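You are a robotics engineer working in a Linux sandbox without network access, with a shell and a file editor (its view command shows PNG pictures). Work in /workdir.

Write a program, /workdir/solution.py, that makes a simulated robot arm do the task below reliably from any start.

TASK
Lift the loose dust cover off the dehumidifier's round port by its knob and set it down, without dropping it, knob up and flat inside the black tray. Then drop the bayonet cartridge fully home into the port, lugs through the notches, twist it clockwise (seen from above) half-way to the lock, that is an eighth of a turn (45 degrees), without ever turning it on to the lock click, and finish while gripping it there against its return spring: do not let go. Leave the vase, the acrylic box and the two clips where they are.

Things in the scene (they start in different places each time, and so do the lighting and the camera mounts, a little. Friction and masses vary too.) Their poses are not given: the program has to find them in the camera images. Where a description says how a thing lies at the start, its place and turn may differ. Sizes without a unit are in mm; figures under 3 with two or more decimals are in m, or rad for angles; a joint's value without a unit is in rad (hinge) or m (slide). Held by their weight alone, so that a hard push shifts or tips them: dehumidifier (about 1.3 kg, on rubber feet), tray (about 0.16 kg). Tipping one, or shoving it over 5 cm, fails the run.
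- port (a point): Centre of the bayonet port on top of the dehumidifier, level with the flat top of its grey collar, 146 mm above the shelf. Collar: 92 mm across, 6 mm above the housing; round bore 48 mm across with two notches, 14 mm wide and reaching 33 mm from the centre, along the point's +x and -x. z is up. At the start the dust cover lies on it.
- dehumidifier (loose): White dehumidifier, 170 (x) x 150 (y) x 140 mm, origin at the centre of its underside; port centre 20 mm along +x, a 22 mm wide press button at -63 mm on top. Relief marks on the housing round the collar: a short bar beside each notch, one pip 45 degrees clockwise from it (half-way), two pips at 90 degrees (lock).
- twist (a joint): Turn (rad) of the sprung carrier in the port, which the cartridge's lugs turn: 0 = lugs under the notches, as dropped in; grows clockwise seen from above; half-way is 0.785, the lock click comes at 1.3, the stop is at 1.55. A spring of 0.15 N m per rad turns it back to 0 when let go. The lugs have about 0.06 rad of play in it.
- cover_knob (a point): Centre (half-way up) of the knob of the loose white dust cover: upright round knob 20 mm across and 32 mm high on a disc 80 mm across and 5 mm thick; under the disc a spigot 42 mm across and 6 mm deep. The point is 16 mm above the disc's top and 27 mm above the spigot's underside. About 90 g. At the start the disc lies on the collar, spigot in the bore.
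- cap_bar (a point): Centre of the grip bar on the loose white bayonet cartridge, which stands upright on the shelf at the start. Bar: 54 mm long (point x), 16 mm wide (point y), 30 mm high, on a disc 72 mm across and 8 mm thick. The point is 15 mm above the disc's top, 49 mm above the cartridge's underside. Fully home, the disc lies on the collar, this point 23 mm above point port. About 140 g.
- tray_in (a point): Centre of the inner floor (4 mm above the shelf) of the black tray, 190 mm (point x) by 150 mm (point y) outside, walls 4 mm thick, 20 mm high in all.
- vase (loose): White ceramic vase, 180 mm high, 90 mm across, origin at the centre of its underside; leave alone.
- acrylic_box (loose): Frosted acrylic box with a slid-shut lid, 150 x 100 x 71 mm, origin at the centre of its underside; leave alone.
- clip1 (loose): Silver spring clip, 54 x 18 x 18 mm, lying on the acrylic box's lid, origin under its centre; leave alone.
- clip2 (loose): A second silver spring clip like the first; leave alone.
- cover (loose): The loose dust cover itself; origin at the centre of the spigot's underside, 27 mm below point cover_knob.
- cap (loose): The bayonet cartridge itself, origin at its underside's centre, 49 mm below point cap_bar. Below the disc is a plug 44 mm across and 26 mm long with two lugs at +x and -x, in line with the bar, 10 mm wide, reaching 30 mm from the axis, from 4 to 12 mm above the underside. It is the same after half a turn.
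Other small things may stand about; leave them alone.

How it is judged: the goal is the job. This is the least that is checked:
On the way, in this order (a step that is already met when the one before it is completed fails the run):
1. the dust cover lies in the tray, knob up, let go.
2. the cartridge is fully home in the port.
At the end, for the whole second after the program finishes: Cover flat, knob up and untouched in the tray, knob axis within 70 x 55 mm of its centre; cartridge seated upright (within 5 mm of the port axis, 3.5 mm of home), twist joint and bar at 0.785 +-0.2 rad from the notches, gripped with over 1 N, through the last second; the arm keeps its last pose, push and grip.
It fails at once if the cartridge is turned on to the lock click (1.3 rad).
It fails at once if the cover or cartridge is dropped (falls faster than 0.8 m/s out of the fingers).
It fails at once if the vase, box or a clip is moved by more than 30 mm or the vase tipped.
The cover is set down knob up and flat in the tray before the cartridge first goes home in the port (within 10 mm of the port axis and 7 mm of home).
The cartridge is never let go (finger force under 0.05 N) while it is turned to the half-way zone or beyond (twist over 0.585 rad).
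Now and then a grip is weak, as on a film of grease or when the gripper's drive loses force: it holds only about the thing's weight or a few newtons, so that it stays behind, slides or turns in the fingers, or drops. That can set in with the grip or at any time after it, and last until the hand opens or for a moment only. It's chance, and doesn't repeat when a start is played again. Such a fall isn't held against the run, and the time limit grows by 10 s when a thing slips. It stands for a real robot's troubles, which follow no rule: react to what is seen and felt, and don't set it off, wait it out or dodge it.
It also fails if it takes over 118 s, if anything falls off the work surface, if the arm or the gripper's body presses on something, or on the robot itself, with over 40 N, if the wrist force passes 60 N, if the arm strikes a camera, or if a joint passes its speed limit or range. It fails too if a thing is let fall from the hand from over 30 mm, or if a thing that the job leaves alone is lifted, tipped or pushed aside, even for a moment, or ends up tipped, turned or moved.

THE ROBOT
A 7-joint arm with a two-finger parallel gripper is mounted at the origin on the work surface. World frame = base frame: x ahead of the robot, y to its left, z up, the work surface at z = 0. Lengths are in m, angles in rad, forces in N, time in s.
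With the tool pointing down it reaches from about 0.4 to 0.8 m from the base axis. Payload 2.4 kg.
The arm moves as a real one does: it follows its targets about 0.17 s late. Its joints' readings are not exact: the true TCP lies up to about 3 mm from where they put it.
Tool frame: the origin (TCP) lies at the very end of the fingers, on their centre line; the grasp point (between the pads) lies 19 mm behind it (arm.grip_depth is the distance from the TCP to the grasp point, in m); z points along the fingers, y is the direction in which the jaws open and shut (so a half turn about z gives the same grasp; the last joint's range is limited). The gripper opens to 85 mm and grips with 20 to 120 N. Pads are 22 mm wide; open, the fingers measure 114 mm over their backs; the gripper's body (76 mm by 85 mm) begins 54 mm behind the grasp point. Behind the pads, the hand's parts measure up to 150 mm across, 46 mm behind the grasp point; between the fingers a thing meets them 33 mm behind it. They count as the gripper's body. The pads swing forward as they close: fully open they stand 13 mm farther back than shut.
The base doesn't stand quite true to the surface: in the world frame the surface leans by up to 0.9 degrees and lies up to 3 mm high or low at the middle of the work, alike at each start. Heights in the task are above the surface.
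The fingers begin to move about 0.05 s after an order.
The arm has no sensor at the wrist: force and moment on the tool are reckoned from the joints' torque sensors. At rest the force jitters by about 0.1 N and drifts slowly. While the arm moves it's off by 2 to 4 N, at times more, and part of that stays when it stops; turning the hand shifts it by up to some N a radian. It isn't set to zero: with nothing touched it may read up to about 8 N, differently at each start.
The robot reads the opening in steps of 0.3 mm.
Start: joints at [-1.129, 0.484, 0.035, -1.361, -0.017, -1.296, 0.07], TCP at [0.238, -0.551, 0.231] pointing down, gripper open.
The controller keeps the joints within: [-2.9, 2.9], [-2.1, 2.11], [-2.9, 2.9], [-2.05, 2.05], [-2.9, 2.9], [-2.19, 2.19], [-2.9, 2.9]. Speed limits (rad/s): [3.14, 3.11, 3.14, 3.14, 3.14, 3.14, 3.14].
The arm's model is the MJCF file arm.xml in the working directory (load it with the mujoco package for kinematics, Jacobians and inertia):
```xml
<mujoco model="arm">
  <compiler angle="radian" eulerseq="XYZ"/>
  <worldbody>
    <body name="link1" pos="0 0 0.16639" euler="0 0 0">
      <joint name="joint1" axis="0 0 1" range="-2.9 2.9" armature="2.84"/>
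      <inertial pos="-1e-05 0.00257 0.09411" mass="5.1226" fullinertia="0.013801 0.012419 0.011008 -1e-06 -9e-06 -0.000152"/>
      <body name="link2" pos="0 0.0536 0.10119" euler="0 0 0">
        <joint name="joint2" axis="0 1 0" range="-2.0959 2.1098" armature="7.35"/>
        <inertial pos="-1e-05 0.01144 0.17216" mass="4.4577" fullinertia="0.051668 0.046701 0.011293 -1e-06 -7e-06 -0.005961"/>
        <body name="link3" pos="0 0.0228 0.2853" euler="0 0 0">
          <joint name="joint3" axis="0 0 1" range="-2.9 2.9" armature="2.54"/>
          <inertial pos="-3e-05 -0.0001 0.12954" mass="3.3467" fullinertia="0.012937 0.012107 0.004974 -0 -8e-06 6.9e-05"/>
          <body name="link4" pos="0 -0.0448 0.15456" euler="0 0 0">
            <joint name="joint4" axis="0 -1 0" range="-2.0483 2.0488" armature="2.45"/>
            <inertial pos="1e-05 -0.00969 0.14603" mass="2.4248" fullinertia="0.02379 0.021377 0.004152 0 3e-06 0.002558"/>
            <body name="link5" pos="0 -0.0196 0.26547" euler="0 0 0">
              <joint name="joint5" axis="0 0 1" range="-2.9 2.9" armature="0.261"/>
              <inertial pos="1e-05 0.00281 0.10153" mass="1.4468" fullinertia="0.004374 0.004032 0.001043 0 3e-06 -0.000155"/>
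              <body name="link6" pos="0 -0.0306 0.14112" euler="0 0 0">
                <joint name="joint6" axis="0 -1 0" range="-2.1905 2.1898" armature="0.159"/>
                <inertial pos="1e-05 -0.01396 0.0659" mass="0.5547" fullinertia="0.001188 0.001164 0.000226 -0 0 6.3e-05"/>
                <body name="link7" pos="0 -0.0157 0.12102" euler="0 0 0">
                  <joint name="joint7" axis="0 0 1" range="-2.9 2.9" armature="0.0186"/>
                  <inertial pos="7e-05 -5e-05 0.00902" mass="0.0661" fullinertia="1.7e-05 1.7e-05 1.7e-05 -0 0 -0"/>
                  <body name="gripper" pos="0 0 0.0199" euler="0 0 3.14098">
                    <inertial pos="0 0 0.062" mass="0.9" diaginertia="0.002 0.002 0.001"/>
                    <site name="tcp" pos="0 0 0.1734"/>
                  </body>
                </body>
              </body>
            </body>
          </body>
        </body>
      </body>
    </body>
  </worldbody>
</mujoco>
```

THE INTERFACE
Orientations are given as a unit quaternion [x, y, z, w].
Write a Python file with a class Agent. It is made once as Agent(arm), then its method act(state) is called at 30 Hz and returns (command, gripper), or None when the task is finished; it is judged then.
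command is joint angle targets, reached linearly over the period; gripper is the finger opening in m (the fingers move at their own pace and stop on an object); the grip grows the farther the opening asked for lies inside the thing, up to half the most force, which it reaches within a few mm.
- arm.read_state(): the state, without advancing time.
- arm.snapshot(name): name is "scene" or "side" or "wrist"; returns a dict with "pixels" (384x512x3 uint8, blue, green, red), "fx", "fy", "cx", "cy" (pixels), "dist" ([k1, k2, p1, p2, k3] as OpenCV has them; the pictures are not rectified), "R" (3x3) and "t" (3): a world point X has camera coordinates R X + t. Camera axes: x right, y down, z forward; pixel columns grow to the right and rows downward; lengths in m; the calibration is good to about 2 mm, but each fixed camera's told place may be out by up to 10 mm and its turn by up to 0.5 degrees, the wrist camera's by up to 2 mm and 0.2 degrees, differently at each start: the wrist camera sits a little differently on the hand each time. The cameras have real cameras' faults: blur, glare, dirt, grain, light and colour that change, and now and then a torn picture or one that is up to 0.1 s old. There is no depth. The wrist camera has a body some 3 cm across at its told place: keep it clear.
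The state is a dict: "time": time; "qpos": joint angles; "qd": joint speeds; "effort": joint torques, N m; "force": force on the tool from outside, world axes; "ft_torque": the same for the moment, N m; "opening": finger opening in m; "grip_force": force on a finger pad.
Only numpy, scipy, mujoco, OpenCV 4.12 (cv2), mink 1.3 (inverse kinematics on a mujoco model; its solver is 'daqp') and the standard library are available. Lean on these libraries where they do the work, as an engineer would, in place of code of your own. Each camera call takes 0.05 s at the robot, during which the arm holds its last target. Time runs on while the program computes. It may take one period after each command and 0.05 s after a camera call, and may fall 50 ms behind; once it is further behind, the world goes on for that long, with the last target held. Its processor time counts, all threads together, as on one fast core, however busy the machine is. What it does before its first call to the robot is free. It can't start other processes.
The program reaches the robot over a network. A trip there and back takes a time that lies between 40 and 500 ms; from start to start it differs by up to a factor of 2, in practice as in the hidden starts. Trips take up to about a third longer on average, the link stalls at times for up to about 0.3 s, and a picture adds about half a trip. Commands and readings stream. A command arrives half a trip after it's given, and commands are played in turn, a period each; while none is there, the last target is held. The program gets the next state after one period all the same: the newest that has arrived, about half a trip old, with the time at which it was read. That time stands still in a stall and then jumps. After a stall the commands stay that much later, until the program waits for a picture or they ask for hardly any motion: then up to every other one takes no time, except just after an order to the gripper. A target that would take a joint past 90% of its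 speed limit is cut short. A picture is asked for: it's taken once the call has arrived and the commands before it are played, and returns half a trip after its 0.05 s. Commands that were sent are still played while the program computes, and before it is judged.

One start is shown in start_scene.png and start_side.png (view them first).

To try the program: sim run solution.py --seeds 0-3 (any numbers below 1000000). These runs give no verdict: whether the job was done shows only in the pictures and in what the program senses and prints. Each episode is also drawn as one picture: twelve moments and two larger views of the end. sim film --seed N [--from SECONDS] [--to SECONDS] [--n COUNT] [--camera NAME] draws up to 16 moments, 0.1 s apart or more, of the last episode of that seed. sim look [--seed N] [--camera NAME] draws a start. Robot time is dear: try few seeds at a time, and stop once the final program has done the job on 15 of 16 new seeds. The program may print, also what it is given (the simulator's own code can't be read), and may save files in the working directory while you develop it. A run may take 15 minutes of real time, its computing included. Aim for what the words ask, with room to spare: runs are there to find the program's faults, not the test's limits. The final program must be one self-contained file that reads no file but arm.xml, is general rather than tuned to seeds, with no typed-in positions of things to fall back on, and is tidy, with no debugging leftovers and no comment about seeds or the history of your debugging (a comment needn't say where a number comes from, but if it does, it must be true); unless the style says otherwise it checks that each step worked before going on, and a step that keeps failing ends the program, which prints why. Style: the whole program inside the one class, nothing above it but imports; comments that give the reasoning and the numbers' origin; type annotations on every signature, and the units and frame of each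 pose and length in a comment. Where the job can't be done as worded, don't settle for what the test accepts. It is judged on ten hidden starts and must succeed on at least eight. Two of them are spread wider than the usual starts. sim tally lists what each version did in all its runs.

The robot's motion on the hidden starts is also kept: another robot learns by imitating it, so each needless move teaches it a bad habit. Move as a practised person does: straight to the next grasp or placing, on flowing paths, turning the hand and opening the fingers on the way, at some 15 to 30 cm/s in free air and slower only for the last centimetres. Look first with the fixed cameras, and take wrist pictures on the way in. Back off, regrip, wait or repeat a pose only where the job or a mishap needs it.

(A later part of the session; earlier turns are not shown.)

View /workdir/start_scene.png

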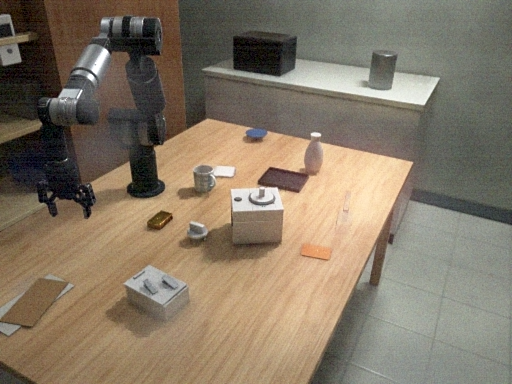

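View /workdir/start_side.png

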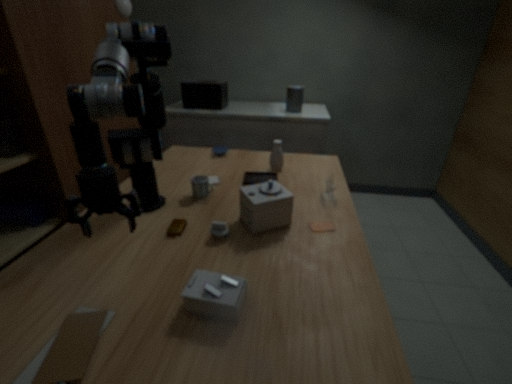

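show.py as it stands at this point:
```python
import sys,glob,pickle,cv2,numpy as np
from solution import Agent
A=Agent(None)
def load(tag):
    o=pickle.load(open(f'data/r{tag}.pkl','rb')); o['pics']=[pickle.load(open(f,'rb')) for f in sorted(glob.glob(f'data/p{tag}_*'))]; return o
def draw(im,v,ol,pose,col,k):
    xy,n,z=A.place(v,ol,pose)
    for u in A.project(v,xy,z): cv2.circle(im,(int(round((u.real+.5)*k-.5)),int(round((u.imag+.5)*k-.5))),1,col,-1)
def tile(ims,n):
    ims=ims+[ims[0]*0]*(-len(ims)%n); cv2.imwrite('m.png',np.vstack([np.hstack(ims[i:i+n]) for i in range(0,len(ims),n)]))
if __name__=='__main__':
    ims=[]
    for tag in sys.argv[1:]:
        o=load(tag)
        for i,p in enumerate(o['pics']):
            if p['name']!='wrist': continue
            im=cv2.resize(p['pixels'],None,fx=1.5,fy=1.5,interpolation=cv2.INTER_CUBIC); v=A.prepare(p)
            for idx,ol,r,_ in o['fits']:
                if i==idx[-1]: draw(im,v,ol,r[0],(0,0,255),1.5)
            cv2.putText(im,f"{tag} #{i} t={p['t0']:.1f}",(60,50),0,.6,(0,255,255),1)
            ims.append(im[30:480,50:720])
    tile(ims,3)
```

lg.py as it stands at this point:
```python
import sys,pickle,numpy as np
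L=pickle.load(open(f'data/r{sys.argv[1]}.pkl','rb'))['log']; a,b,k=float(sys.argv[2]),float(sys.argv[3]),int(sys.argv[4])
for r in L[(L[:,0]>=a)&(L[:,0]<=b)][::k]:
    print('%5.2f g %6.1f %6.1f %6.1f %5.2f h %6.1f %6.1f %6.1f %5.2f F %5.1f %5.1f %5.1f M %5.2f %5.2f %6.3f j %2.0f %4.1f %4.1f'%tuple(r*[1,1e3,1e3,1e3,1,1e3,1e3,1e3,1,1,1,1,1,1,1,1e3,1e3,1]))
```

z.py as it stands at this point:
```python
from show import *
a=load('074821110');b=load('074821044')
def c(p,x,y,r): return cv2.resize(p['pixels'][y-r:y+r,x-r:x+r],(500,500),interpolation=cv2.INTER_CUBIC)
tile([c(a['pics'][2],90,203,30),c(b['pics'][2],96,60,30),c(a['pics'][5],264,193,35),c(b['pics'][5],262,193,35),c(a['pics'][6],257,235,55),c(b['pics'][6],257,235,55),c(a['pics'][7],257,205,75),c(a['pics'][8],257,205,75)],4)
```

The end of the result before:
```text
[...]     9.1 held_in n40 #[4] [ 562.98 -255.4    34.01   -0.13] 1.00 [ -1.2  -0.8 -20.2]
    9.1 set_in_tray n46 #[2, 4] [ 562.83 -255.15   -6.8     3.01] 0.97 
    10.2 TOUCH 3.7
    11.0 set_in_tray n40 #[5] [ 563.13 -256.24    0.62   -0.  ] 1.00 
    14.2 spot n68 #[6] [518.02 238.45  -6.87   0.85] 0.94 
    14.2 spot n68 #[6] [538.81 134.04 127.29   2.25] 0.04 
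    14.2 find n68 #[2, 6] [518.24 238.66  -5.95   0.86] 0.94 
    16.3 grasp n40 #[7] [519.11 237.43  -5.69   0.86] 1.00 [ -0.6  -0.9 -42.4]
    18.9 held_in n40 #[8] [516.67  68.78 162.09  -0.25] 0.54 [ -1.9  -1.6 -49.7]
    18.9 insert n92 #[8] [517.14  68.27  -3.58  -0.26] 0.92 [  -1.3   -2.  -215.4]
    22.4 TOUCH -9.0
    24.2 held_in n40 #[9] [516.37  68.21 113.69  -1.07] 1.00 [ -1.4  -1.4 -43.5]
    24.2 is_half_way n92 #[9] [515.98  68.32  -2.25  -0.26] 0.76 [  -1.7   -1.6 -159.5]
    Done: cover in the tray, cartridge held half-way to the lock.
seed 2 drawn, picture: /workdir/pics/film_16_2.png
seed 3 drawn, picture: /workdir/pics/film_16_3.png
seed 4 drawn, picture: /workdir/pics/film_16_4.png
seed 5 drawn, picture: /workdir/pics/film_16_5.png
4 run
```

```bash
cd /workdir; python show.py 697995215 697803002; python lg.py 697995215 9 25 3 | awk '$1<11.5 || $1>18.5'
```

View /workdir/m.png

View /workdir/pics/film_16_5.png

```text
 9.12 g  563.6 -255.2   52.4 -0.13 h  564.2 -254.8   54.2 -0.13 F  -1.0  -4.1   0.2 M -1.06  0.42  0.575 j 10 17.9 58.6
 9.22 g  563.6 -255.2   46.5 -0.13 h  564.3 -254.8   54.1 -0.13 F  -0.9  -3.9   0.3 M -1.05  0.40  0.560 j 10 17.9 58.6
 9.28 g  563.6 -255.2   39.4 -0.13 h  564.1 -254.8   53.9 -0.13 F  -0.9  -4.1   0.5 M -1.01  0.40  0.542 j 10 17.9 58.6
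 9.42 g  563.6 -255.2   33.2 -0.13 h  563.9 -255.0   53.4 -0.13 F  -0.7  -4.0   0.9 M -1.01  0.37  0.527 j 10 17.9 58.6
 9.53 g  563.6 -255.2   27.9 -0.13 h  563.9 -255.1   51.4 -0.13 F  -0.7  -4.6   0.7 M -1.15  0.34  0.557 j 10 17.9 58.6
 9.62 g  563.6 -255.2   23.6 -0.13 h  563.6 -255.0   49.3 -0.13 F  -0.7  -4.4   1.4 M -1.02  0.33  0.505 j 10 17.9 58.6
 9.72 g  563.6 -255.2   20.8 -0.13 h  563.9 -255.3   44.8 -0.13 F  -0.1  -3.8   0.9 M -0.89  0.24  0.420 j 10 17.9 58.6
 9.82 g  563.6 -255.2   19.5 -0.13 h  563.6 -255.2   38.2 -0.13 F  -0.3  -3.2   0.5 M -0.78  0.15  0.329 j 10 17.9 58.6
 9.92 g  563.6 -255.2   18.3 -0.13 h  563.3 -255.1   32.5 -0.13 F  -0.1  -3.9   0.3 M -1.02  0.12  0.382 j 10 17.9 58.6
10.03 g  563.6 -255.2   17.1 -0.13 h  563.4 -255.1   27.0 -0.13 F   0.1  -4.2  -0.2 M -1.19 -0.05  0.344 j 10 17.9 58.6
10.12 g  563.6 -255.2   16.0 -0.13 h  563.4 -255.1   23.2 -0.13 F   0.3  -4.1  -0.7 M -1.23 -0.09  0.324 j 10 17.9 58.6
10.21 g  563.6 -255.2   21.9 -0.13 h  563.4 -255.1   21.1 -0.13 F  -0.6  -3.0   8.7 M -0.99  0.18  0.308 j 10 17.9 59.9
10.32 g  563.6 -255.2   21.9 -0.13 h  563.4 -255.1   21.0 -0.13 F  -3.6  -1.4  17.0 M -0.70  0.63  0.281 j 44 17.9 60.3
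10.38 g  563.6 -255.2   21.9 -0.13 h  563.6 -255.2   21.0 -0.13 F  -4.7  -0.9  22.7 M -0.63  0.85  0.291 j 44 17.9 60.8
10.50 g  563.6 -255.2   21.9 -0.13 h  563.7 -255.3   20.9 -0.13 F  -7.1   1.7  32.8 M -0.14  1.31  0.264 j 44 17.9 61.9
11.04 g  563.6 -255.2   23.5 -0.13 h  563.2 -255.0   21.1 -0.13 F   0.5  -4.0  -0.0 M -1.29 -0.16  0.304 j 44 43.8  0.0
11.14 g  563.6 -255.2   30.5 -0.13 h  563.2 -255.1   21.4 -0.13 F   0.5  -4.0  -0.4 M -1.34 -0.19  0.302 j 44 43.8  0.0
11.24 g  563.6 -255.2   43.5 -0.13 h  563.2 -255.1   21.6 -0.13 F   0.7  -4.1  -0.7 M -1.38 -0.23  0.294 j 44 43.8  0.0
11.33 g  563.3 -252.3   61.5 -0.12 h  563.1 -255.0   21.8 -0.13 F   0.9  -4.3  -1.1 M -1.45 -0.31  0.266 j 44 43.8  0.0
11.42 g  562.2 -240.0   77.8 -0.10 h  562.7 -254.8   23.4 -0.13 F   0.8  -3.4  -2.0 M -1.38 -0.39  0.197 j 44 43.8  0.0
18.57 g  518.7   69.3  210.9 -0.25 h  519.2   73.7  215.9 -0.22 F  -0.5  -2.6  -1.0 M -0.67  0.23  0.294 j  6 15.0 59.9
19.01 g  519.0   69.3  207.0 -0.26 h  518.8   69.8  211.5 -0.25 F  -0.9  -3.2  -0.2 M -0.75  0.33  0.374 j  6 15.0 59.9
19.06 g  519.4   69.4  201.7 -0.26 h  518.8   69.8  211.3 -0.25 F  -1.0  -3.1  -0.1 M -0.74  0.36  0.391 j  6 15.0 59.9
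19.21 g  519.4   69.4  197.4 -0.26 h  518.8   69.6  211.1 -0.25 F  -1.1  -2.9  -0.1 M -0.68  0.41  0.406 j  6 15.0 59.9
19.30 g  519.4   69.4  194.6 -0.26 h  519.1   69.5  210.1 -0.25 F  -0.8  -3.3   0.4 M -0.76  0.35  0.390 j  6 15.0 59.9
19.38 g  519.4   69.4  193.2 -0.26 h  519.3   69.5  207.1 -0.26 F  -0.4  -3.3   0.2 M -0.75  0.19  0.300 j  6 15.0 59.9
19.50 g  519.4   69.4  192.0 -0.26 h  519.2   69.4  201.2 -0.26 F   0.1  -4.6  -0.1 M -1.10  0.06  0.291 j  6 15.0 59.9
19.61 g  519.4   69.4  190.8 -0.26 h  519.1   69.3  196.9 -0.26 F   0.5  -4.5   0.4 M -1.00 -0.07  0.193 j  6 15.0 59.9
19.71 g  519.4   69.4  189.7 -0.26 h  519.2   69.3  194.6 -0.26 F   1.0  -4.2   0.6 M -0.90 -0.13  0.130 j  6 15.0 59.9
19.78 g  519.4   69.4  189.1 -0.26 h  519.3   69.4  193.6 -0.26 F   1.0  -4.2   0.9 M -0.80 -0.12  0.108 j  6 15.0 59.9
19.91 g  519.4   69.4  188.2 -0.26 h  519.4   69.4  192.1 -0.26 F   0.6  -4.4   0.8 M -0.93 -0.02  0.207 j  6 15.0 59.9
19.99 g  519.4   69.4  187.0 -0.26 h  519.4   69.4  191.1 -0.26 F   0.5  -4.6   0.8 M -0.95 -0.00  0.214 j  6 15.0 59.9
20.10 g  519.4   69.4  185.9 -0.26 h  519.3   69.3  190.0 -0.26 F   0.3  -4.2   0.4 M -0.98  0.01  0.231 j  6 15.0 59.9
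20.21 g  519.4   69.4  184.9 -0.26 h  519.4   69.4  189.1 -0.26 F   0.3  -4.0   0.7 M -0.85  0.04  0.212 j  6 15.0 59.9
20.29 g  519.4   69.4  184.0 -0.26 h  519.4   69.4  188.4 -0.26 F   0.0  -4.1   0.6 M -0.88  0.12  0.275 j  6 15.0 59.9
20.40 g  519.4   69.4  182.9 -0.26 h  519.4   69.4  187.2 -0.26 F   0.0  -4.3   0.6 M -0.95  0.16  0.318 j  6 15.0 59.9
20.51 g  519.4   69.4  181.1 -0.26 h  519.4   69.4  185.9 -0.26 F   0.2  -4.2   0.3 M -0.95  0.05  0.246 j  6 15.0 59.9
20.58 g  519.4   69.4  176.0 -0.26 h  519.3   69.4  185.1 -0.26 F   0.5  -4.1   0.3 M -0.94 -0.03  0.202 j  6 15.0 59.9
20.69 g  519.4   69.4  171.9 -0.26 h  519.3   69.4  184.1 -0.26 F   0.3  -4.7   0.3 M -1.01  0.06  0.266 j  6 15.0 59.9
20.81 g  519.4   69.4  169.3 -0.26 h  519.4   69.4  182.9 -0.26 F  -0.1  -4.5   0.6 M -1.04  0.15  0.325 j  6 15.0 59.9
20.91 g  519.4   69.4  168.1 -0.26 h  519.6   69.4  180.4 -0.26 F  -0.1  -4.8   1.2 M -1.03  0.18  0.348 j  6 15.0 59.9
21.01 g  519.4   69.4  166.9 -0.26 h  519.4   69.4  176.0 -0.26 F  -0.2  -4.8   0.6 M -1.06  0.22  0.385 j  6 15.0 59.9
21.11 g  519.4   69.4  165.7 -0.26 h  519.1   69.3  171.9 -0.26 F   0.4  -4.6   0.2 M -1.07  0.00  0.245 j  6 15.0 59.9
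21.20 g  519.4   69.4  164.7 -0.26 h  519.1   69.3  169.6 -0.26 F   0.5  -5.2   0.5 M -1.18  0.02  0.286 j  6 15.0 59.9
21.31 g  519.4   69.4  163.9 -0.26 h  519.3   69.4  168.1 -0.26 F   0.7  -4.9   0.6 M -1.10 -0.09  0.189 j  6 15.0 59.9
21.41 g  519.4   69.4  162.8 -0.26 h  519.4   69.4  167.0 -0.26 F   0.7  -4.5   0.9 M -0.97 -0.04  0.192 j  6 15.0 59.9
21.49 g  519.4   69.4  161.7 -0.26 h  519.4   69.4  166.0 -0.26 F   0.8  -4.4   0.9 M -0.91 -0.14  0.128 j  6 15.0 59.9
21.61 g  519.4   69.4  160.6 -0.26 h  519.4   69.4  164.8 -0.26 F   0.9  -4.6   0.7 M -1.00 -0.15  0.134 j  6 15.0 59.9
21.71 g  519.4   69.4  159.6 -0.26 h  519.4   69.4  163.9 -0.26 F   0.8  -4.4   0.4 M -1.02 -0.14  0.141 j  6 15.0 59.9
21.81 g  519.4   69.4  158.6 -0.26 h  519.4   69.4  162.8 -0.26 F   0.7  -4.2   0.3 M -1.00 -0.13  0.144 j  6 15.0 59.9
21.88 g  519.4   69.4  157.6 -0.26 h  519.4   69.4  162.0 -0.26 F   0.9  -4.1   0.2 M -0.97 -0.18  0.108 j  6 15.0 59.9
21.98 g  519.4   69.4  156.6 -0.26 h  519.3   69.4  160.9 -0.26 F   0.8  -4.1   0.2 M -0.95 -0.16  0.117 j  6 15.0 59.9
22.11 g  519.4   69.4  155.5 -0.26 h  519.4   69.4  159.6 -0.26 F   0.7  -4.0   0.1 M -0.96 -0.11  0.154 j  6 15.0 59.9
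22.19 g  519.4   69.4  154.4 -0.26 h  519.4   69.4  158.7 -0.26 F   0.8  -4.0  -0.1 M -0.97 -0.15  0.124 j  6 15.0 59.9
22.29 g  519.4   69.4  153.5 -0.26 h  519.4   69.4  157.7 -0.26 F   0.6  -3.4  -0.2 M -0.85 -0.13  0.113 j  6 15.0 59.9
22.41 g  519.4   69.4  158.0 -0.26 h  519.5   69.3  157.2 -0.26 F  -1.2  -2.4  10.0 M -0.66  0.35  0.073 j  6 15.0 61.1
22.50 g  519.4   69.4  158.0 -0.28 h  519.5   69.3  157.1 -0.26 F  -3.5  -2.5  16.9 M -0.71  0.82  0.116 j  6 15.0 62.1
22.58 g  519.4   69.4  158.0 -0.33 h  519.6   69.4  157.1 -0.26 F  -5.4  -2.7  22.7 M -0.74  1.20  0.131 j  6 15.0 63.0
22.70 g  519.4   69.4  158.0 -0.40 h  519.6   69.3  157.1 -0.26 F  -5.2  -2.0  23.1 M -0.60  1.16  0.132 j  6 15.0 63.3
22.81 g  519.4   69.4  158.0 -0.49 h  519.6   69.3  157.1 -0.26 F  -0.2  -2.8  12.3 M -0.76  0.26  0.190 j  6 15.0 61.8
22.89 g  519.4   69.4  158.0 -0.57 h  519.6   69.3  157.2 -0.28 F   0.9  -4.0   7.2 M -1.08 -0.00  0.184 j  6 15.0 61.2
23.01 g  519.4   69.4  158.0 -0.65 h  519.4   69.1  157.2 -0.33 F   0.5  -3.7   4.9 M -1.01  0.06  0.178 j  6 15.0 60.8
23.10 g  519.4   69.4  158.0 -0.74 h  519.2   68.6  157.2 -0.39 F  -0.3  -4.2   2.2 M -1.25  0.16  0.195 j  6 15.0 60.5
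23.21 g  519.4   69.4  158.0 -0.82 h  519.1   68.3  157.2 -0.48 F  -0.5  -4.9   2.1 M -1.25  0.12  0.072 j  6 15.0 60.4
23.29 g  519.4   69.4  158.0 -0.90 h  519.0   68.1  157.2 -0.54 F  -1.7  -4.5   1.9 M -1.06  0.45  0.229 j  6 15.0 60.3
23.41 g  519.4   69.4  158.0 -0.98 h  518.9   67.9  157.2 -0.63 F  -1.5  -5.5   2.5 M -1.12  0.43  0.152 j  6 15.0 60.2
23.49 g  519.4   69.4  158.0 -1.04 h  518.8   67.8  157.2 -0.69 F  -1.9  -5.8   2.3 M -1.22  0.44  0.108 j  6 15.0 60.2
23.60 g  519.4   69.4  158.0 -1.07 h  518.6   67.7  157.2 -0.78 F  -2.6  -6.1   1.4 M -1.54  0.57  0.066 j  6 15.0 60.2
23.69 g  519.4   69.4  158.0 -1.07 h  518.5   67.7  157.2 -0.86 F  -3.2  -6.8   2.1 M -1.65  0.69  0.035 j  6 15.0 60.3
23.80 g  519.4   69.4  158.0 -1.07 h  518.3   67.7  157.2 -0.95 F  -2.8  -7.4   2.1 M -1.89  0.54 -0.216 j  6 15.0 60.3
24.24 g  519.4   69.4  158.0 -1.07 h  518.2   67.6  157.2 -1.07 F  -4.2  -7.3   2.9 M -1.84  0.87 -0.210 j  6 15.0 60.5
```

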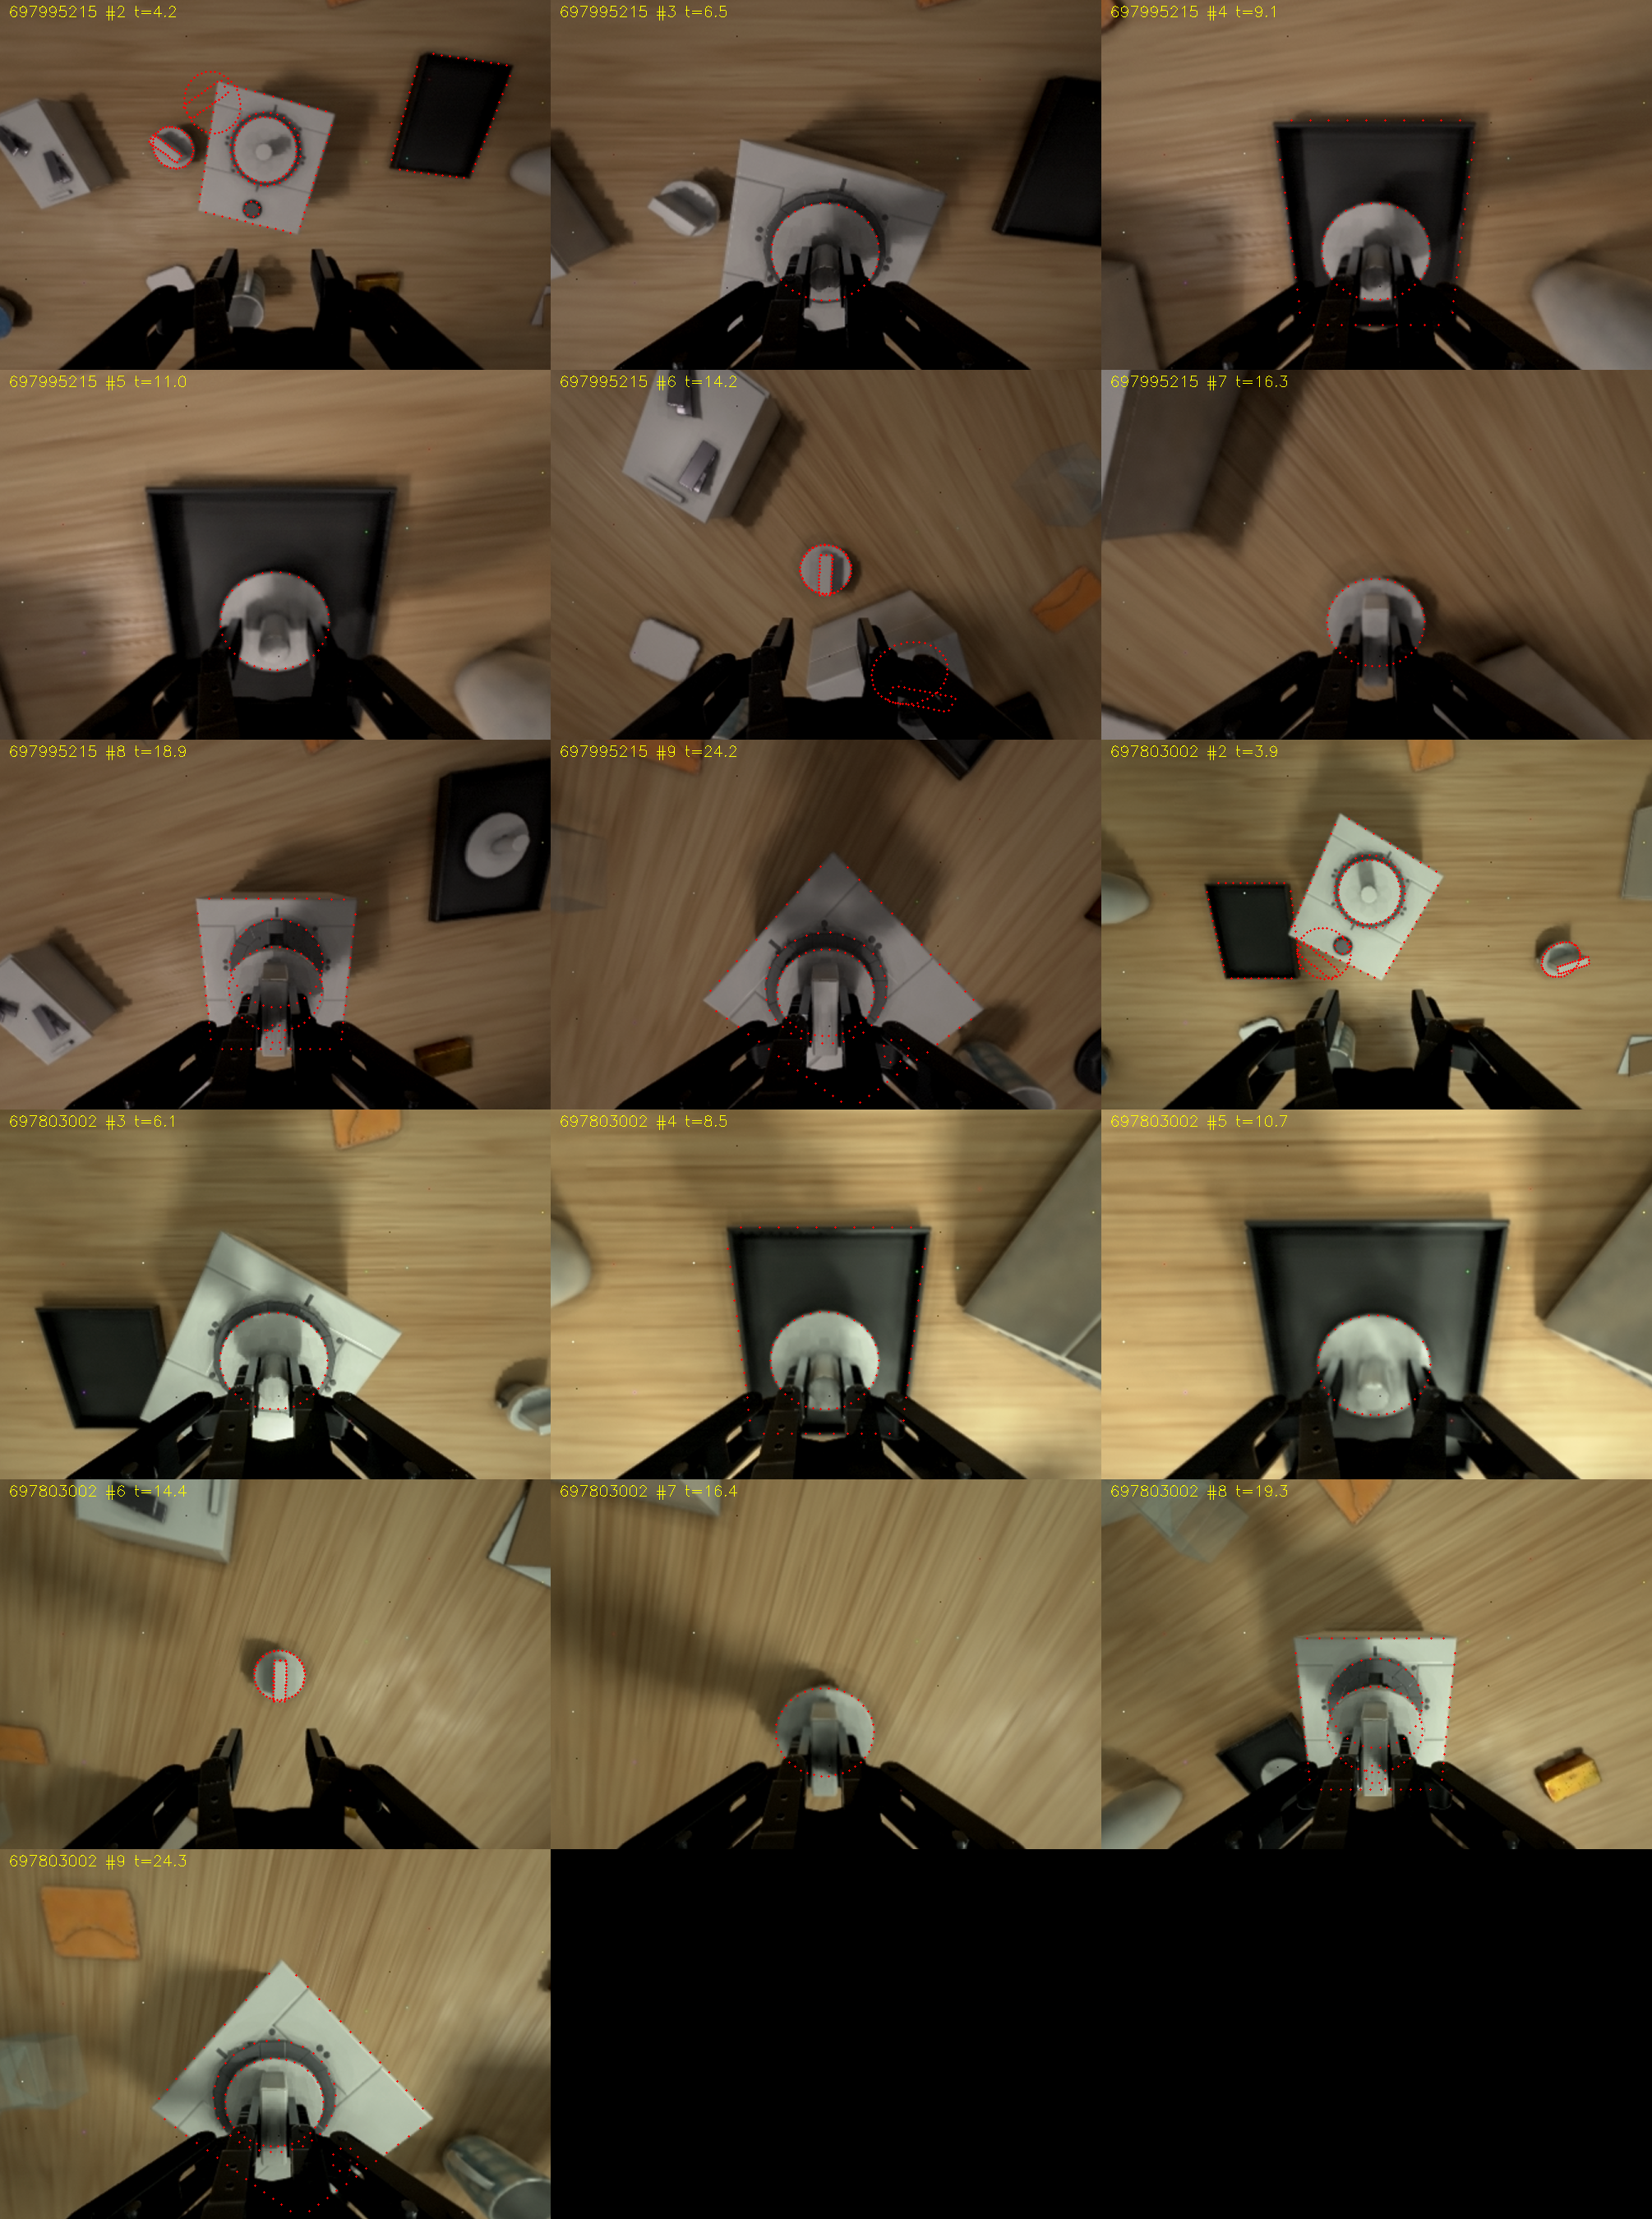

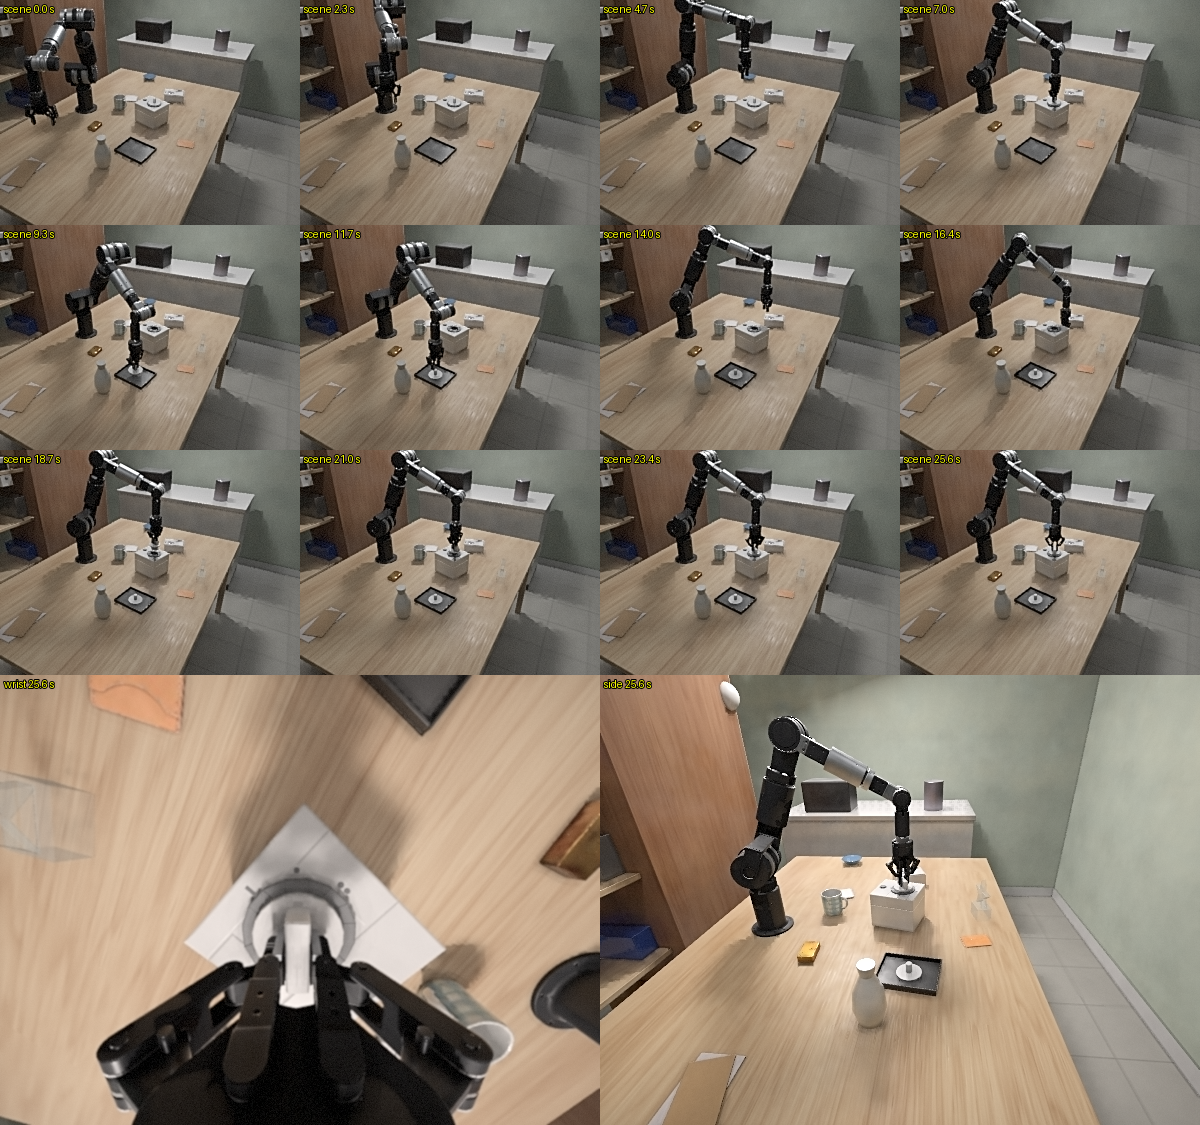

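```bash
cd /workdir; cat > off2.py <<'E'
from show import *
np.set_printoptions(precision=1,suppress=True,linewidth=200)
def V(p,g):
    A.state=p['st']; v=A.prepare(p); v.image=(v.image/128)**g*128/g; A.hide_fingers(v); return v
for g in (1,2.2):
  print('gamma',g)
  for tag in ['698455086','698262338','697803002','697995215']:
    o=load(tag); P=o['pics']; out=[]
    for idx,ol,(pose,q),a in o['fits']:
        if q<.5: continue
        vs=[V(P[i],g) for i in idx[-1:]]
        p,q=A.fit(vs,ol,pose,(.01,.01,.02,.1),3)
        out.append(f"{len(ol)}#{idx[-1]}:{(p[2]-(A.hand()[2] if len(ol)==40 and idx[-1]>2 else 0))*1e3:5.1f}")
    print(' '.join(out))
from z import c
tile([c(load(t)['pics'][8],257,215,55) for t in ['698455086','698262338','697803002','697995215']]+[c(load(t)['pics'][4],190,150,35) for t in ['698455086','698262338','697803002','697995215']],4)
E
python off2.py
```

View /workdir/m.png

```text
gamma 1
92#2: -2.8 40#2:134.6 46#2: -5.5 68#2: -7.1 40#3:-21.3 40#4:-20.3 46#4: -5.2 40#5:-21.0 68#6: -7.9 68#6: -7.9 40#7:-46.2 40#8:-45.0 92#8: -3.8 40#9:-45.7 92#9: -2.7
92#2: -1.0 40#2:137.5 46#2: -4.2 68#2: -9.0 40#3:-20.5 40#4:-19.3 46#4: -2.3 40#5:-20.1 68#6: -6.1 68#6: -6.2 40#7:-47.4 40#8:-47.5 92#8: -1.2 40#9:-45.3 92#9: -1.4
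92#2: -3.4 40#2:135.7 46#2: -8.5 68#2:  1.8 40#3:-20.9 40#4:-19.7 46#4: -9.0 40#5:-14.2 68#6: -7.2 68#6: -7.2 40#7:-42.0 40#8:-47.4 92#8: -3.7 40#9:-41.4 92#9: -3.3
92#2: -2.6 40#2:136.2 46#2: -7.0 68#2: -9.4 40#3:-21.0 40#4:-20.1 46#4: -6.7 40#5:-20.1 68#6: -7.1 68#6: -7.2 40#7:-42.5 40#8:-48.8 92#8: -3.4 40#9:-43.7 92#9: -2.3
gamma 2.2
92#2: -4.1 40#2:132.0 46#2:  1.4 68#2:-11.5 40#3:-22.2 40#4:-21.9 46#4: -3.4 40#5:-22.7 68#6:-10.9 68#6:-11.0 40#7:-46.7 40#8:-38.9 92#8: -4.2 40#9:-46.4 92#9: -2.9
92#2: -2.6 40#2:134.9 46#2:  1.2 68#2:-12.7 40#3:-21.3 40#4:-21.1 46#4: -1.4 40#5:-22.4 68#6:-10.1 68#6:-10.0 40#7:-47.8 40#8:-47.4 92#8: -2.2 40#9:-46.5 92#9: -1.7
92#2: -5.2 40#2:132.0 46#2: -2.1 68#2: -6.2 40#3:-21.7 40#4:-21.0 46#4: -4.4 40#5:-15.0 68#6:-10.2 68#6:-10.3 40#7:-42.5 40#8:-47.5 92#8: -4.9 40#9:-42.5 92#9: -4.1
92#2: -4.6 40#2:132.6 46#2:  0.1 68#2:-15.2 40#3:-21.6 40#4:-21.3 46#4: -3.8 40#5:-21.1 68#6:-11.8 68#6:-11.7 40#7:-43.9 40#8:-51.7 92#8: -4.6 40#9:-44.1 92#9: -2.7
```

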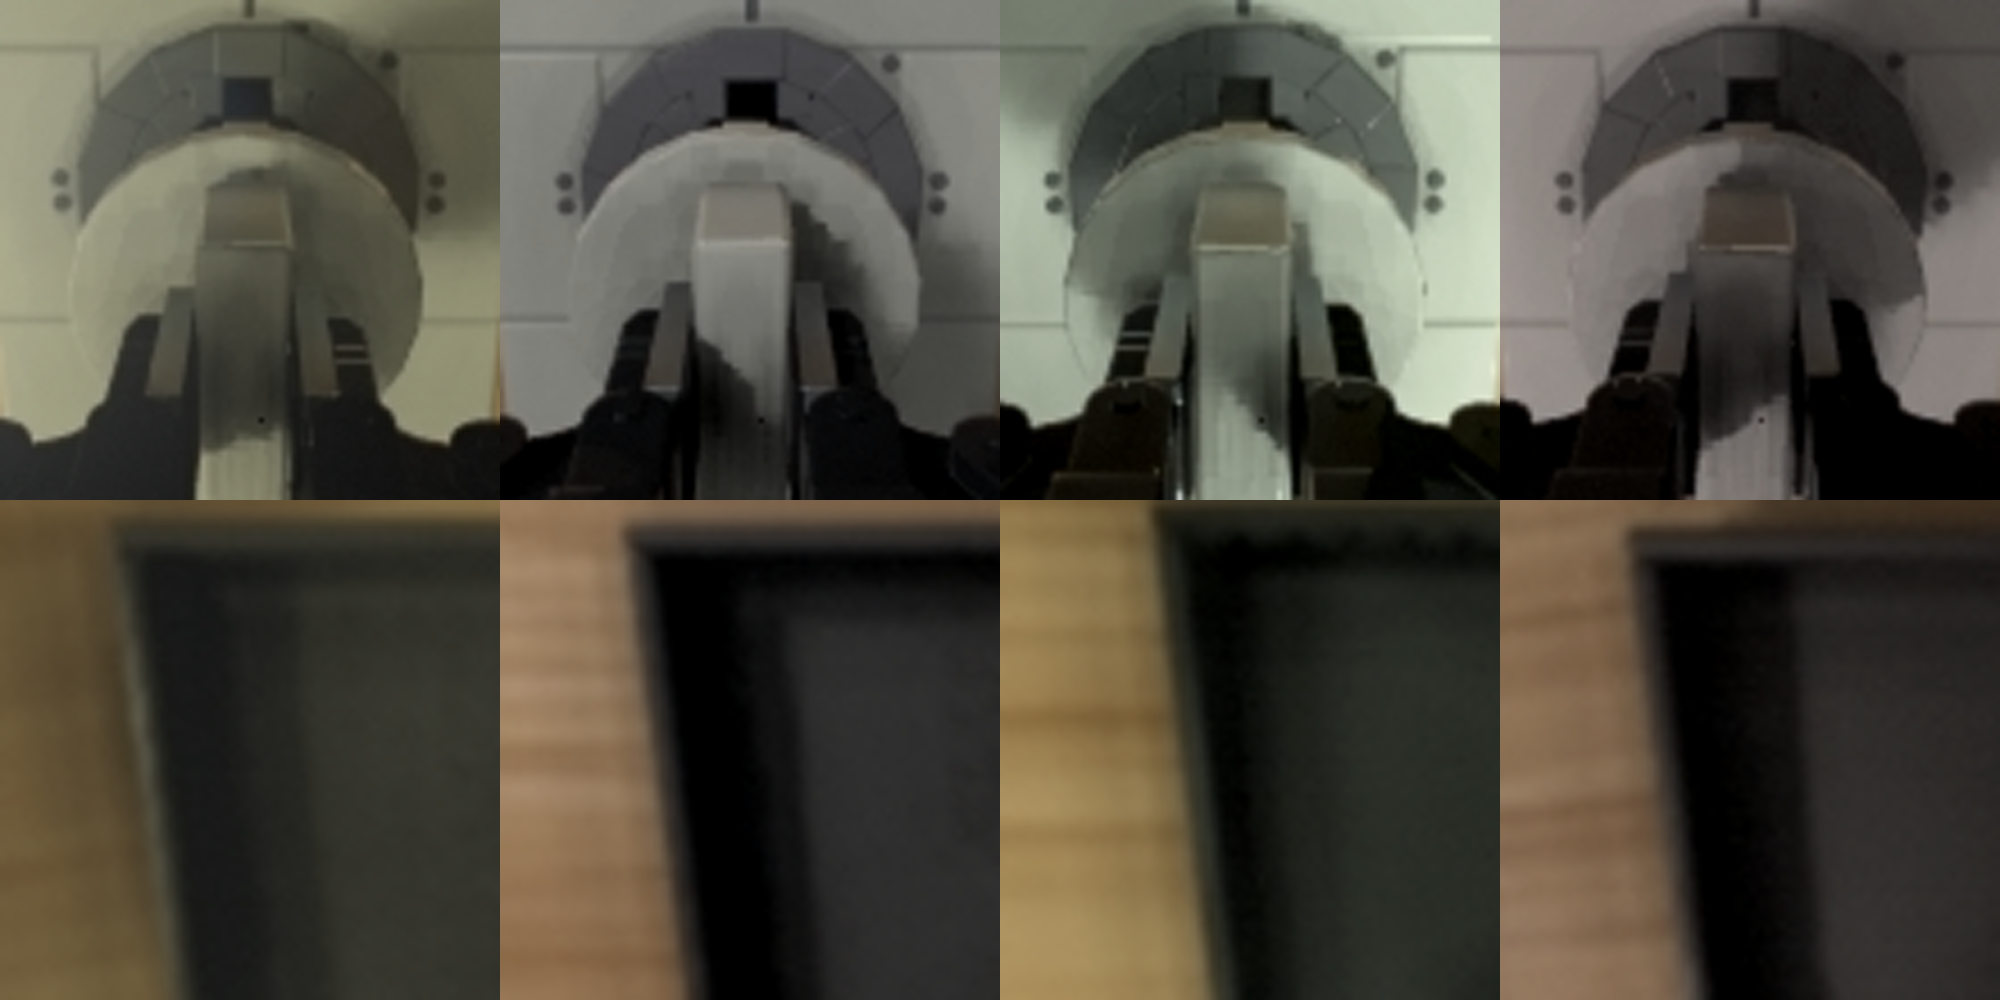

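```bash
cd /workdir; cat > off3.py <<'E'
from show import *
np.set_printoptions(precision=2,suppress=True,linewidth=200)
def V(p):
    A.state=p['st']; v=A.prepare(p); A.hide_fingers(v); return v
top=A.ring(.0356,40,(.034,.034),(1,1)); low=A.ring(.0356,40,(.026,.026),(1,-1)); low=low[low[:,2]>.6]
end=np.array([[.027,y,1,0,z,z,0,g] for y in np.linspace(-.005,.005,6) for z,g in ((.064,1),(.034,-1))])
import sys
for tag in sys.argv[1:]:
    o=load(tag); P=o['pics']; F=[f for f in o['fits'] if len(f[1])==40 and abs(f[1][0,4]-.034)<1e-6]
    i0=F[0][0][0]; v=V(P[i0]); pose,q=A.fit([v],top,F[0][2][0]); hold=A.relative(A.hand(),pose)*[1,1,1,0]; print(tag,hold*1e3)
    for i in range(i0,len(P)):
        v=V(P[i]); dz=np.arange(-.024,.009,.0005); poses=np.array([A.absolute(A.hand(),hold+[0,0,d,0]) for d in dz]); out=[]
        for ol in (np.vstack([top,low,end]),end,np.vstack([top[top[:,2]>.6],low,end])):
            s=A.score(v,ol,poses,.001); k=s.argmax(); out+=[dz[k]*1e3,s[k],s[abs(dz-dz[k])>.004].max()]
        print('  ',i,np.array(out))
E
python off3.py 698455086 698262338 697803002 697995215; python lg.py 697803002 8.5 11 2
```

```text
698455086 [ -0.47  -0.7  -44.55  -0.  ]
   7 [1.5  0.37 0.33 2.5  0.16 0.05 1.5  0.33 0.29]
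   8 [7.   0.18 0.17 6.5  0.16 0.1  4.5  0.41 0.36]
   9 [  3.5    0.26   0.22 -24.     0.1    0.03   6.     0.33   0.28]
698262338 [ -0.32  -0.4  -45.72   0.  ]
   7 [2.   0.4  0.36 3.5  0.33 0.24 2.   0.38 0.33]
   8 [1.   0.29 0.23 2.   0.18 0.14 1.   0.44 0.36]
   9 [3.5  0.32 0.26 1.5  0.18 0.1  4.   0.45 0.37]
697803002 [  0.42  -0.71 -40.31   0.  ]
   7 [1.   0.42 0.38 1.5  0.61 0.37 1.   0.45 0.4 ]
   8 [1.   0.23 0.19 1.   0.4  0.16 1.   0.48 0.39]
   9 [3.   0.34 0.28 2.5  0.2  0.07 3.   0.46 0.36]
697995215 [  0.2   -0.86 -40.89   0.  ]
   7 [1.5  0.42 0.37 2.5  0.37 0.25 1.5  0.41 0.34]
   8 [2.5  0.23 0.18 3.   0.47 0.24 3.   0.48 0.4 ]
   9 [2.   0.37 0.29 3.   0.29 0.1  2.5  0.49 0.39]
 8.53 g  459.5  274.0   49.3 -0.01 h  459.9  274.6   52.5 -0.01 F  -0.1   0.4  -0.5 M  0.06  0.04 -0.031 j 10 19.2 21.3
 8.61 g  459.5  274.0   44.7 -0.01 h  459.8  274.5   52.1 -0.01 F   0.0   0.3  -0.5 M  0.04  0.01 -0.010 j 10 19.2 21.3
 8.67 g  459.5  274.0   39.9 -0.01 h  459.7  274.4   51.9 -0.01 F   0.1   0.1  -0.5 M -0.00 -0.00  0.002 j 10 19.2 21.3
 8.74 g  459.5  274.0   35.5 -0.01 h  459.6  274.4   51.7 -0.01 F   0.1  -0.0  -0.6 M -0.00  0.01  0.002 j 10 19.2 21.3
 8.79 g  459.5  274.0   31.5 -0.01 h  459.6  274.4   51.4 -0.01 F  -0.0  -0.1  -0.4 M -0.02  0.02  0.002 j 10 19.2 21.3
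 8.84 g  459.5  274.0   27.9 -0.01 h  459.7  274.4   50.7 -0.01 F  -0.1  -0.7  -0.3 M -0.12  0.02  0.036 j 10 19.2 21.3
 8.90 g  459.5  274.0   24.7 -0.01 h  459.9  274.5   49.0 -0.01 F   0.3  -0.6   0.6 M -0.13  0.01  0.037 j 10 19.2 21.3
 9.01 g  459.5  274.0   22.0 -0.01 h  459.7  274.4   42.7 -0.01 F  -0.4  -0.8  -0.3 M -0.12  0.08  0.017 j 10 19.2 21.3
 9.06 g  459.5  274.0   20.0 -0.01 h  459.4  274.2   39.2 -0.01 F  -0.3  -1.2  -0.3 M -0.21  0.06  0.054 j 10 19.2 21.3
 9.12 g  459.5  274.0   18.8 -0.01 h  459.2  274.1   34.8 -0.01 F  -0.2  -0.9   0.2 M -0.15  0.09  0.031 j 10 19.2 21.3
 9.21 g  459.5  274.0   18.0 -0.01 h  459.2  274.0   29.9 -0.01 F  -0.6  -0.3   1.0 M -0.10  0.17 -0.008 j 10 19.2 21.3
 9.26 g  459.5  274.0   17.2 -0.01 h  459.2  274.0   27.3 -0.01 F  -0.6  -0.8   0.5 M -0.16  0.15  0.021 j 10 19.2 21.3
 9.32 g  459.5  274.0   16.4 -0.01 h  459.2  274.1   24.7 -0.01 F  -0.9  -1.2   0.1 M -0.22  0.19  0.033 j 10 19.2 21.3
 9.41 g  459.5  274.0   15.6 -0.01 h  459.3  274.1   21.4 -0.01 F  -1.1  -0.9   0.4 M -0.20  0.22  0.003 j 10 19.2 21.3
 9.47 g  459.5  274.0   14.8 -0.01 h  459.3  274.1   20.0 -0.01 F  -1.2  -2.0   3.5 M -0.34  0.24  0.044 j 10 19.2 21.6
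 9.53 g  459.5  274.0   14.4 -0.01 h  459.5  274.1   19.0 -0.01 F  -1.3  -2.0   4.3 M -0.37  0.29  0.030 j 10 19.2 22.3
 9.58 g  459.5  274.0   14.0 -0.01 h  459.6  274.1   18.5 -0.01 F  -1.1  -2.6   4.1 M -0.45  0.26  0.057 j 10 19.2 22.7
 9.66 g  459.5  274.0   13.3 -0.01 h  459.8  274.1   17.6 -0.01 F  -0.4  -2.3   4.3 M -0.42  0.16  0.060 j 10 19.2 23.3
 9.72 g  459.5  274.0   12.6 -0.01 h  459.8  274.1   16.7 -0.01 F  -0.6  -2.4   3.7 M -0.42  0.14  0.064 j 10 19.2 23.9
 9.80 g  459.5  274.0   11.8 -0.01 h  459.8  274.1   15.8 -0.01 F  -0.1  -2.5   3.9 M -0.43  0.07  0.090 j 10 19.2 24.7
 9.87 g  459.5  274.0   11.0 -0.01 h  459.8  274.1   15.0 -0.01 F   0.0  -2.2   3.7 M -0.34  0.07  0.081 j 10 19.2 21.8
 9.94 g  459.5  274.0   10.2 -0.01 h  459.8  274.1   14.4 -0.01 F  -0.2  -1.7   3.7 M -0.29  0.09  0.076 j 10 19.2 21.5
10.00 g  459.5  274.0   14.7 -0.01 h  459.8  274.0   13.9 -0.01 F  -0.9  -1.8   9.0 M -0.23  0.20  0.073 j 10 19.2 24.5
10.07 g  459.5  274.0   14.7 -0.01 h  459.8  274.1   13.8 -0.01 F  -2.2  -2.6  17.6 M -0.40  0.45  0.072 j 44 19.5 23.3
10.14 g  459.5  274.0   14.7 -0.01 h  460.2  274.1   13.8 -0.01 F  -2.5  -2.5  23.8 M -0.44  0.58  0.067 j 44 19.5 23.5
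10.21 g  459.5  274.0   14.7 -0.01 h  460.7  274.1   13.7 -0.01 F  -2.7  -2.7  30.4 M -0.48  0.59  0.046 j 44 19.8 23.9
10.28 g  459.5  274.0   14.7 -0.01 h  461.0  274.1   13.7 -0.01 F  -3.1  -2.3  30.9 M -0.44  0.59  0.041 j 44 19.8 22.4
10.66 g  459.5  274.0   14.9 -0.01 h  459.5  273.1   13.7 -0.01 F  -0.5  -1.2   0.5 M -0.19  0.11  0.034 j 44 43.8  0.0
10.73 g  459.5  274.0   16.3 -0.01 h  459.5  273.1   14.0 -0.01 F  -0.6  -1.2   0.3 M -0.18  0.13  0.032 j 44 43.8  0.0
10.79 g  459.5  274.0   20.3 -0.01 h  459.6  273.1   14.2 -0.01 F  -0.9  -1.3  -0.1 M -0.19  0.15  0.032 j 44 43.8  0.0
10.86 g  459.5  274.0   26.9 -0.01 h  459.6  273.2   14.4 -0.01 F  -0.9  -1.2   0.1 M -0.18  0.15  0.025 j 44 43.8  0.0
10.93 g  459.5  274.0   36.3 -0.01 h  459.6  273.2   14.5 -0.01 F  -0.9  -1.0  -0.1 M -0.15  0.15  0.014 j 44 43.8  0.0
10.99 g  459.5  273.6   48.3 -0.01 h  459.5  273.2   14.8 -0.01 F  -0.8  -0.9  -0.3 M -0.15  0.11  0.022 j 44 43.8  0.0
```

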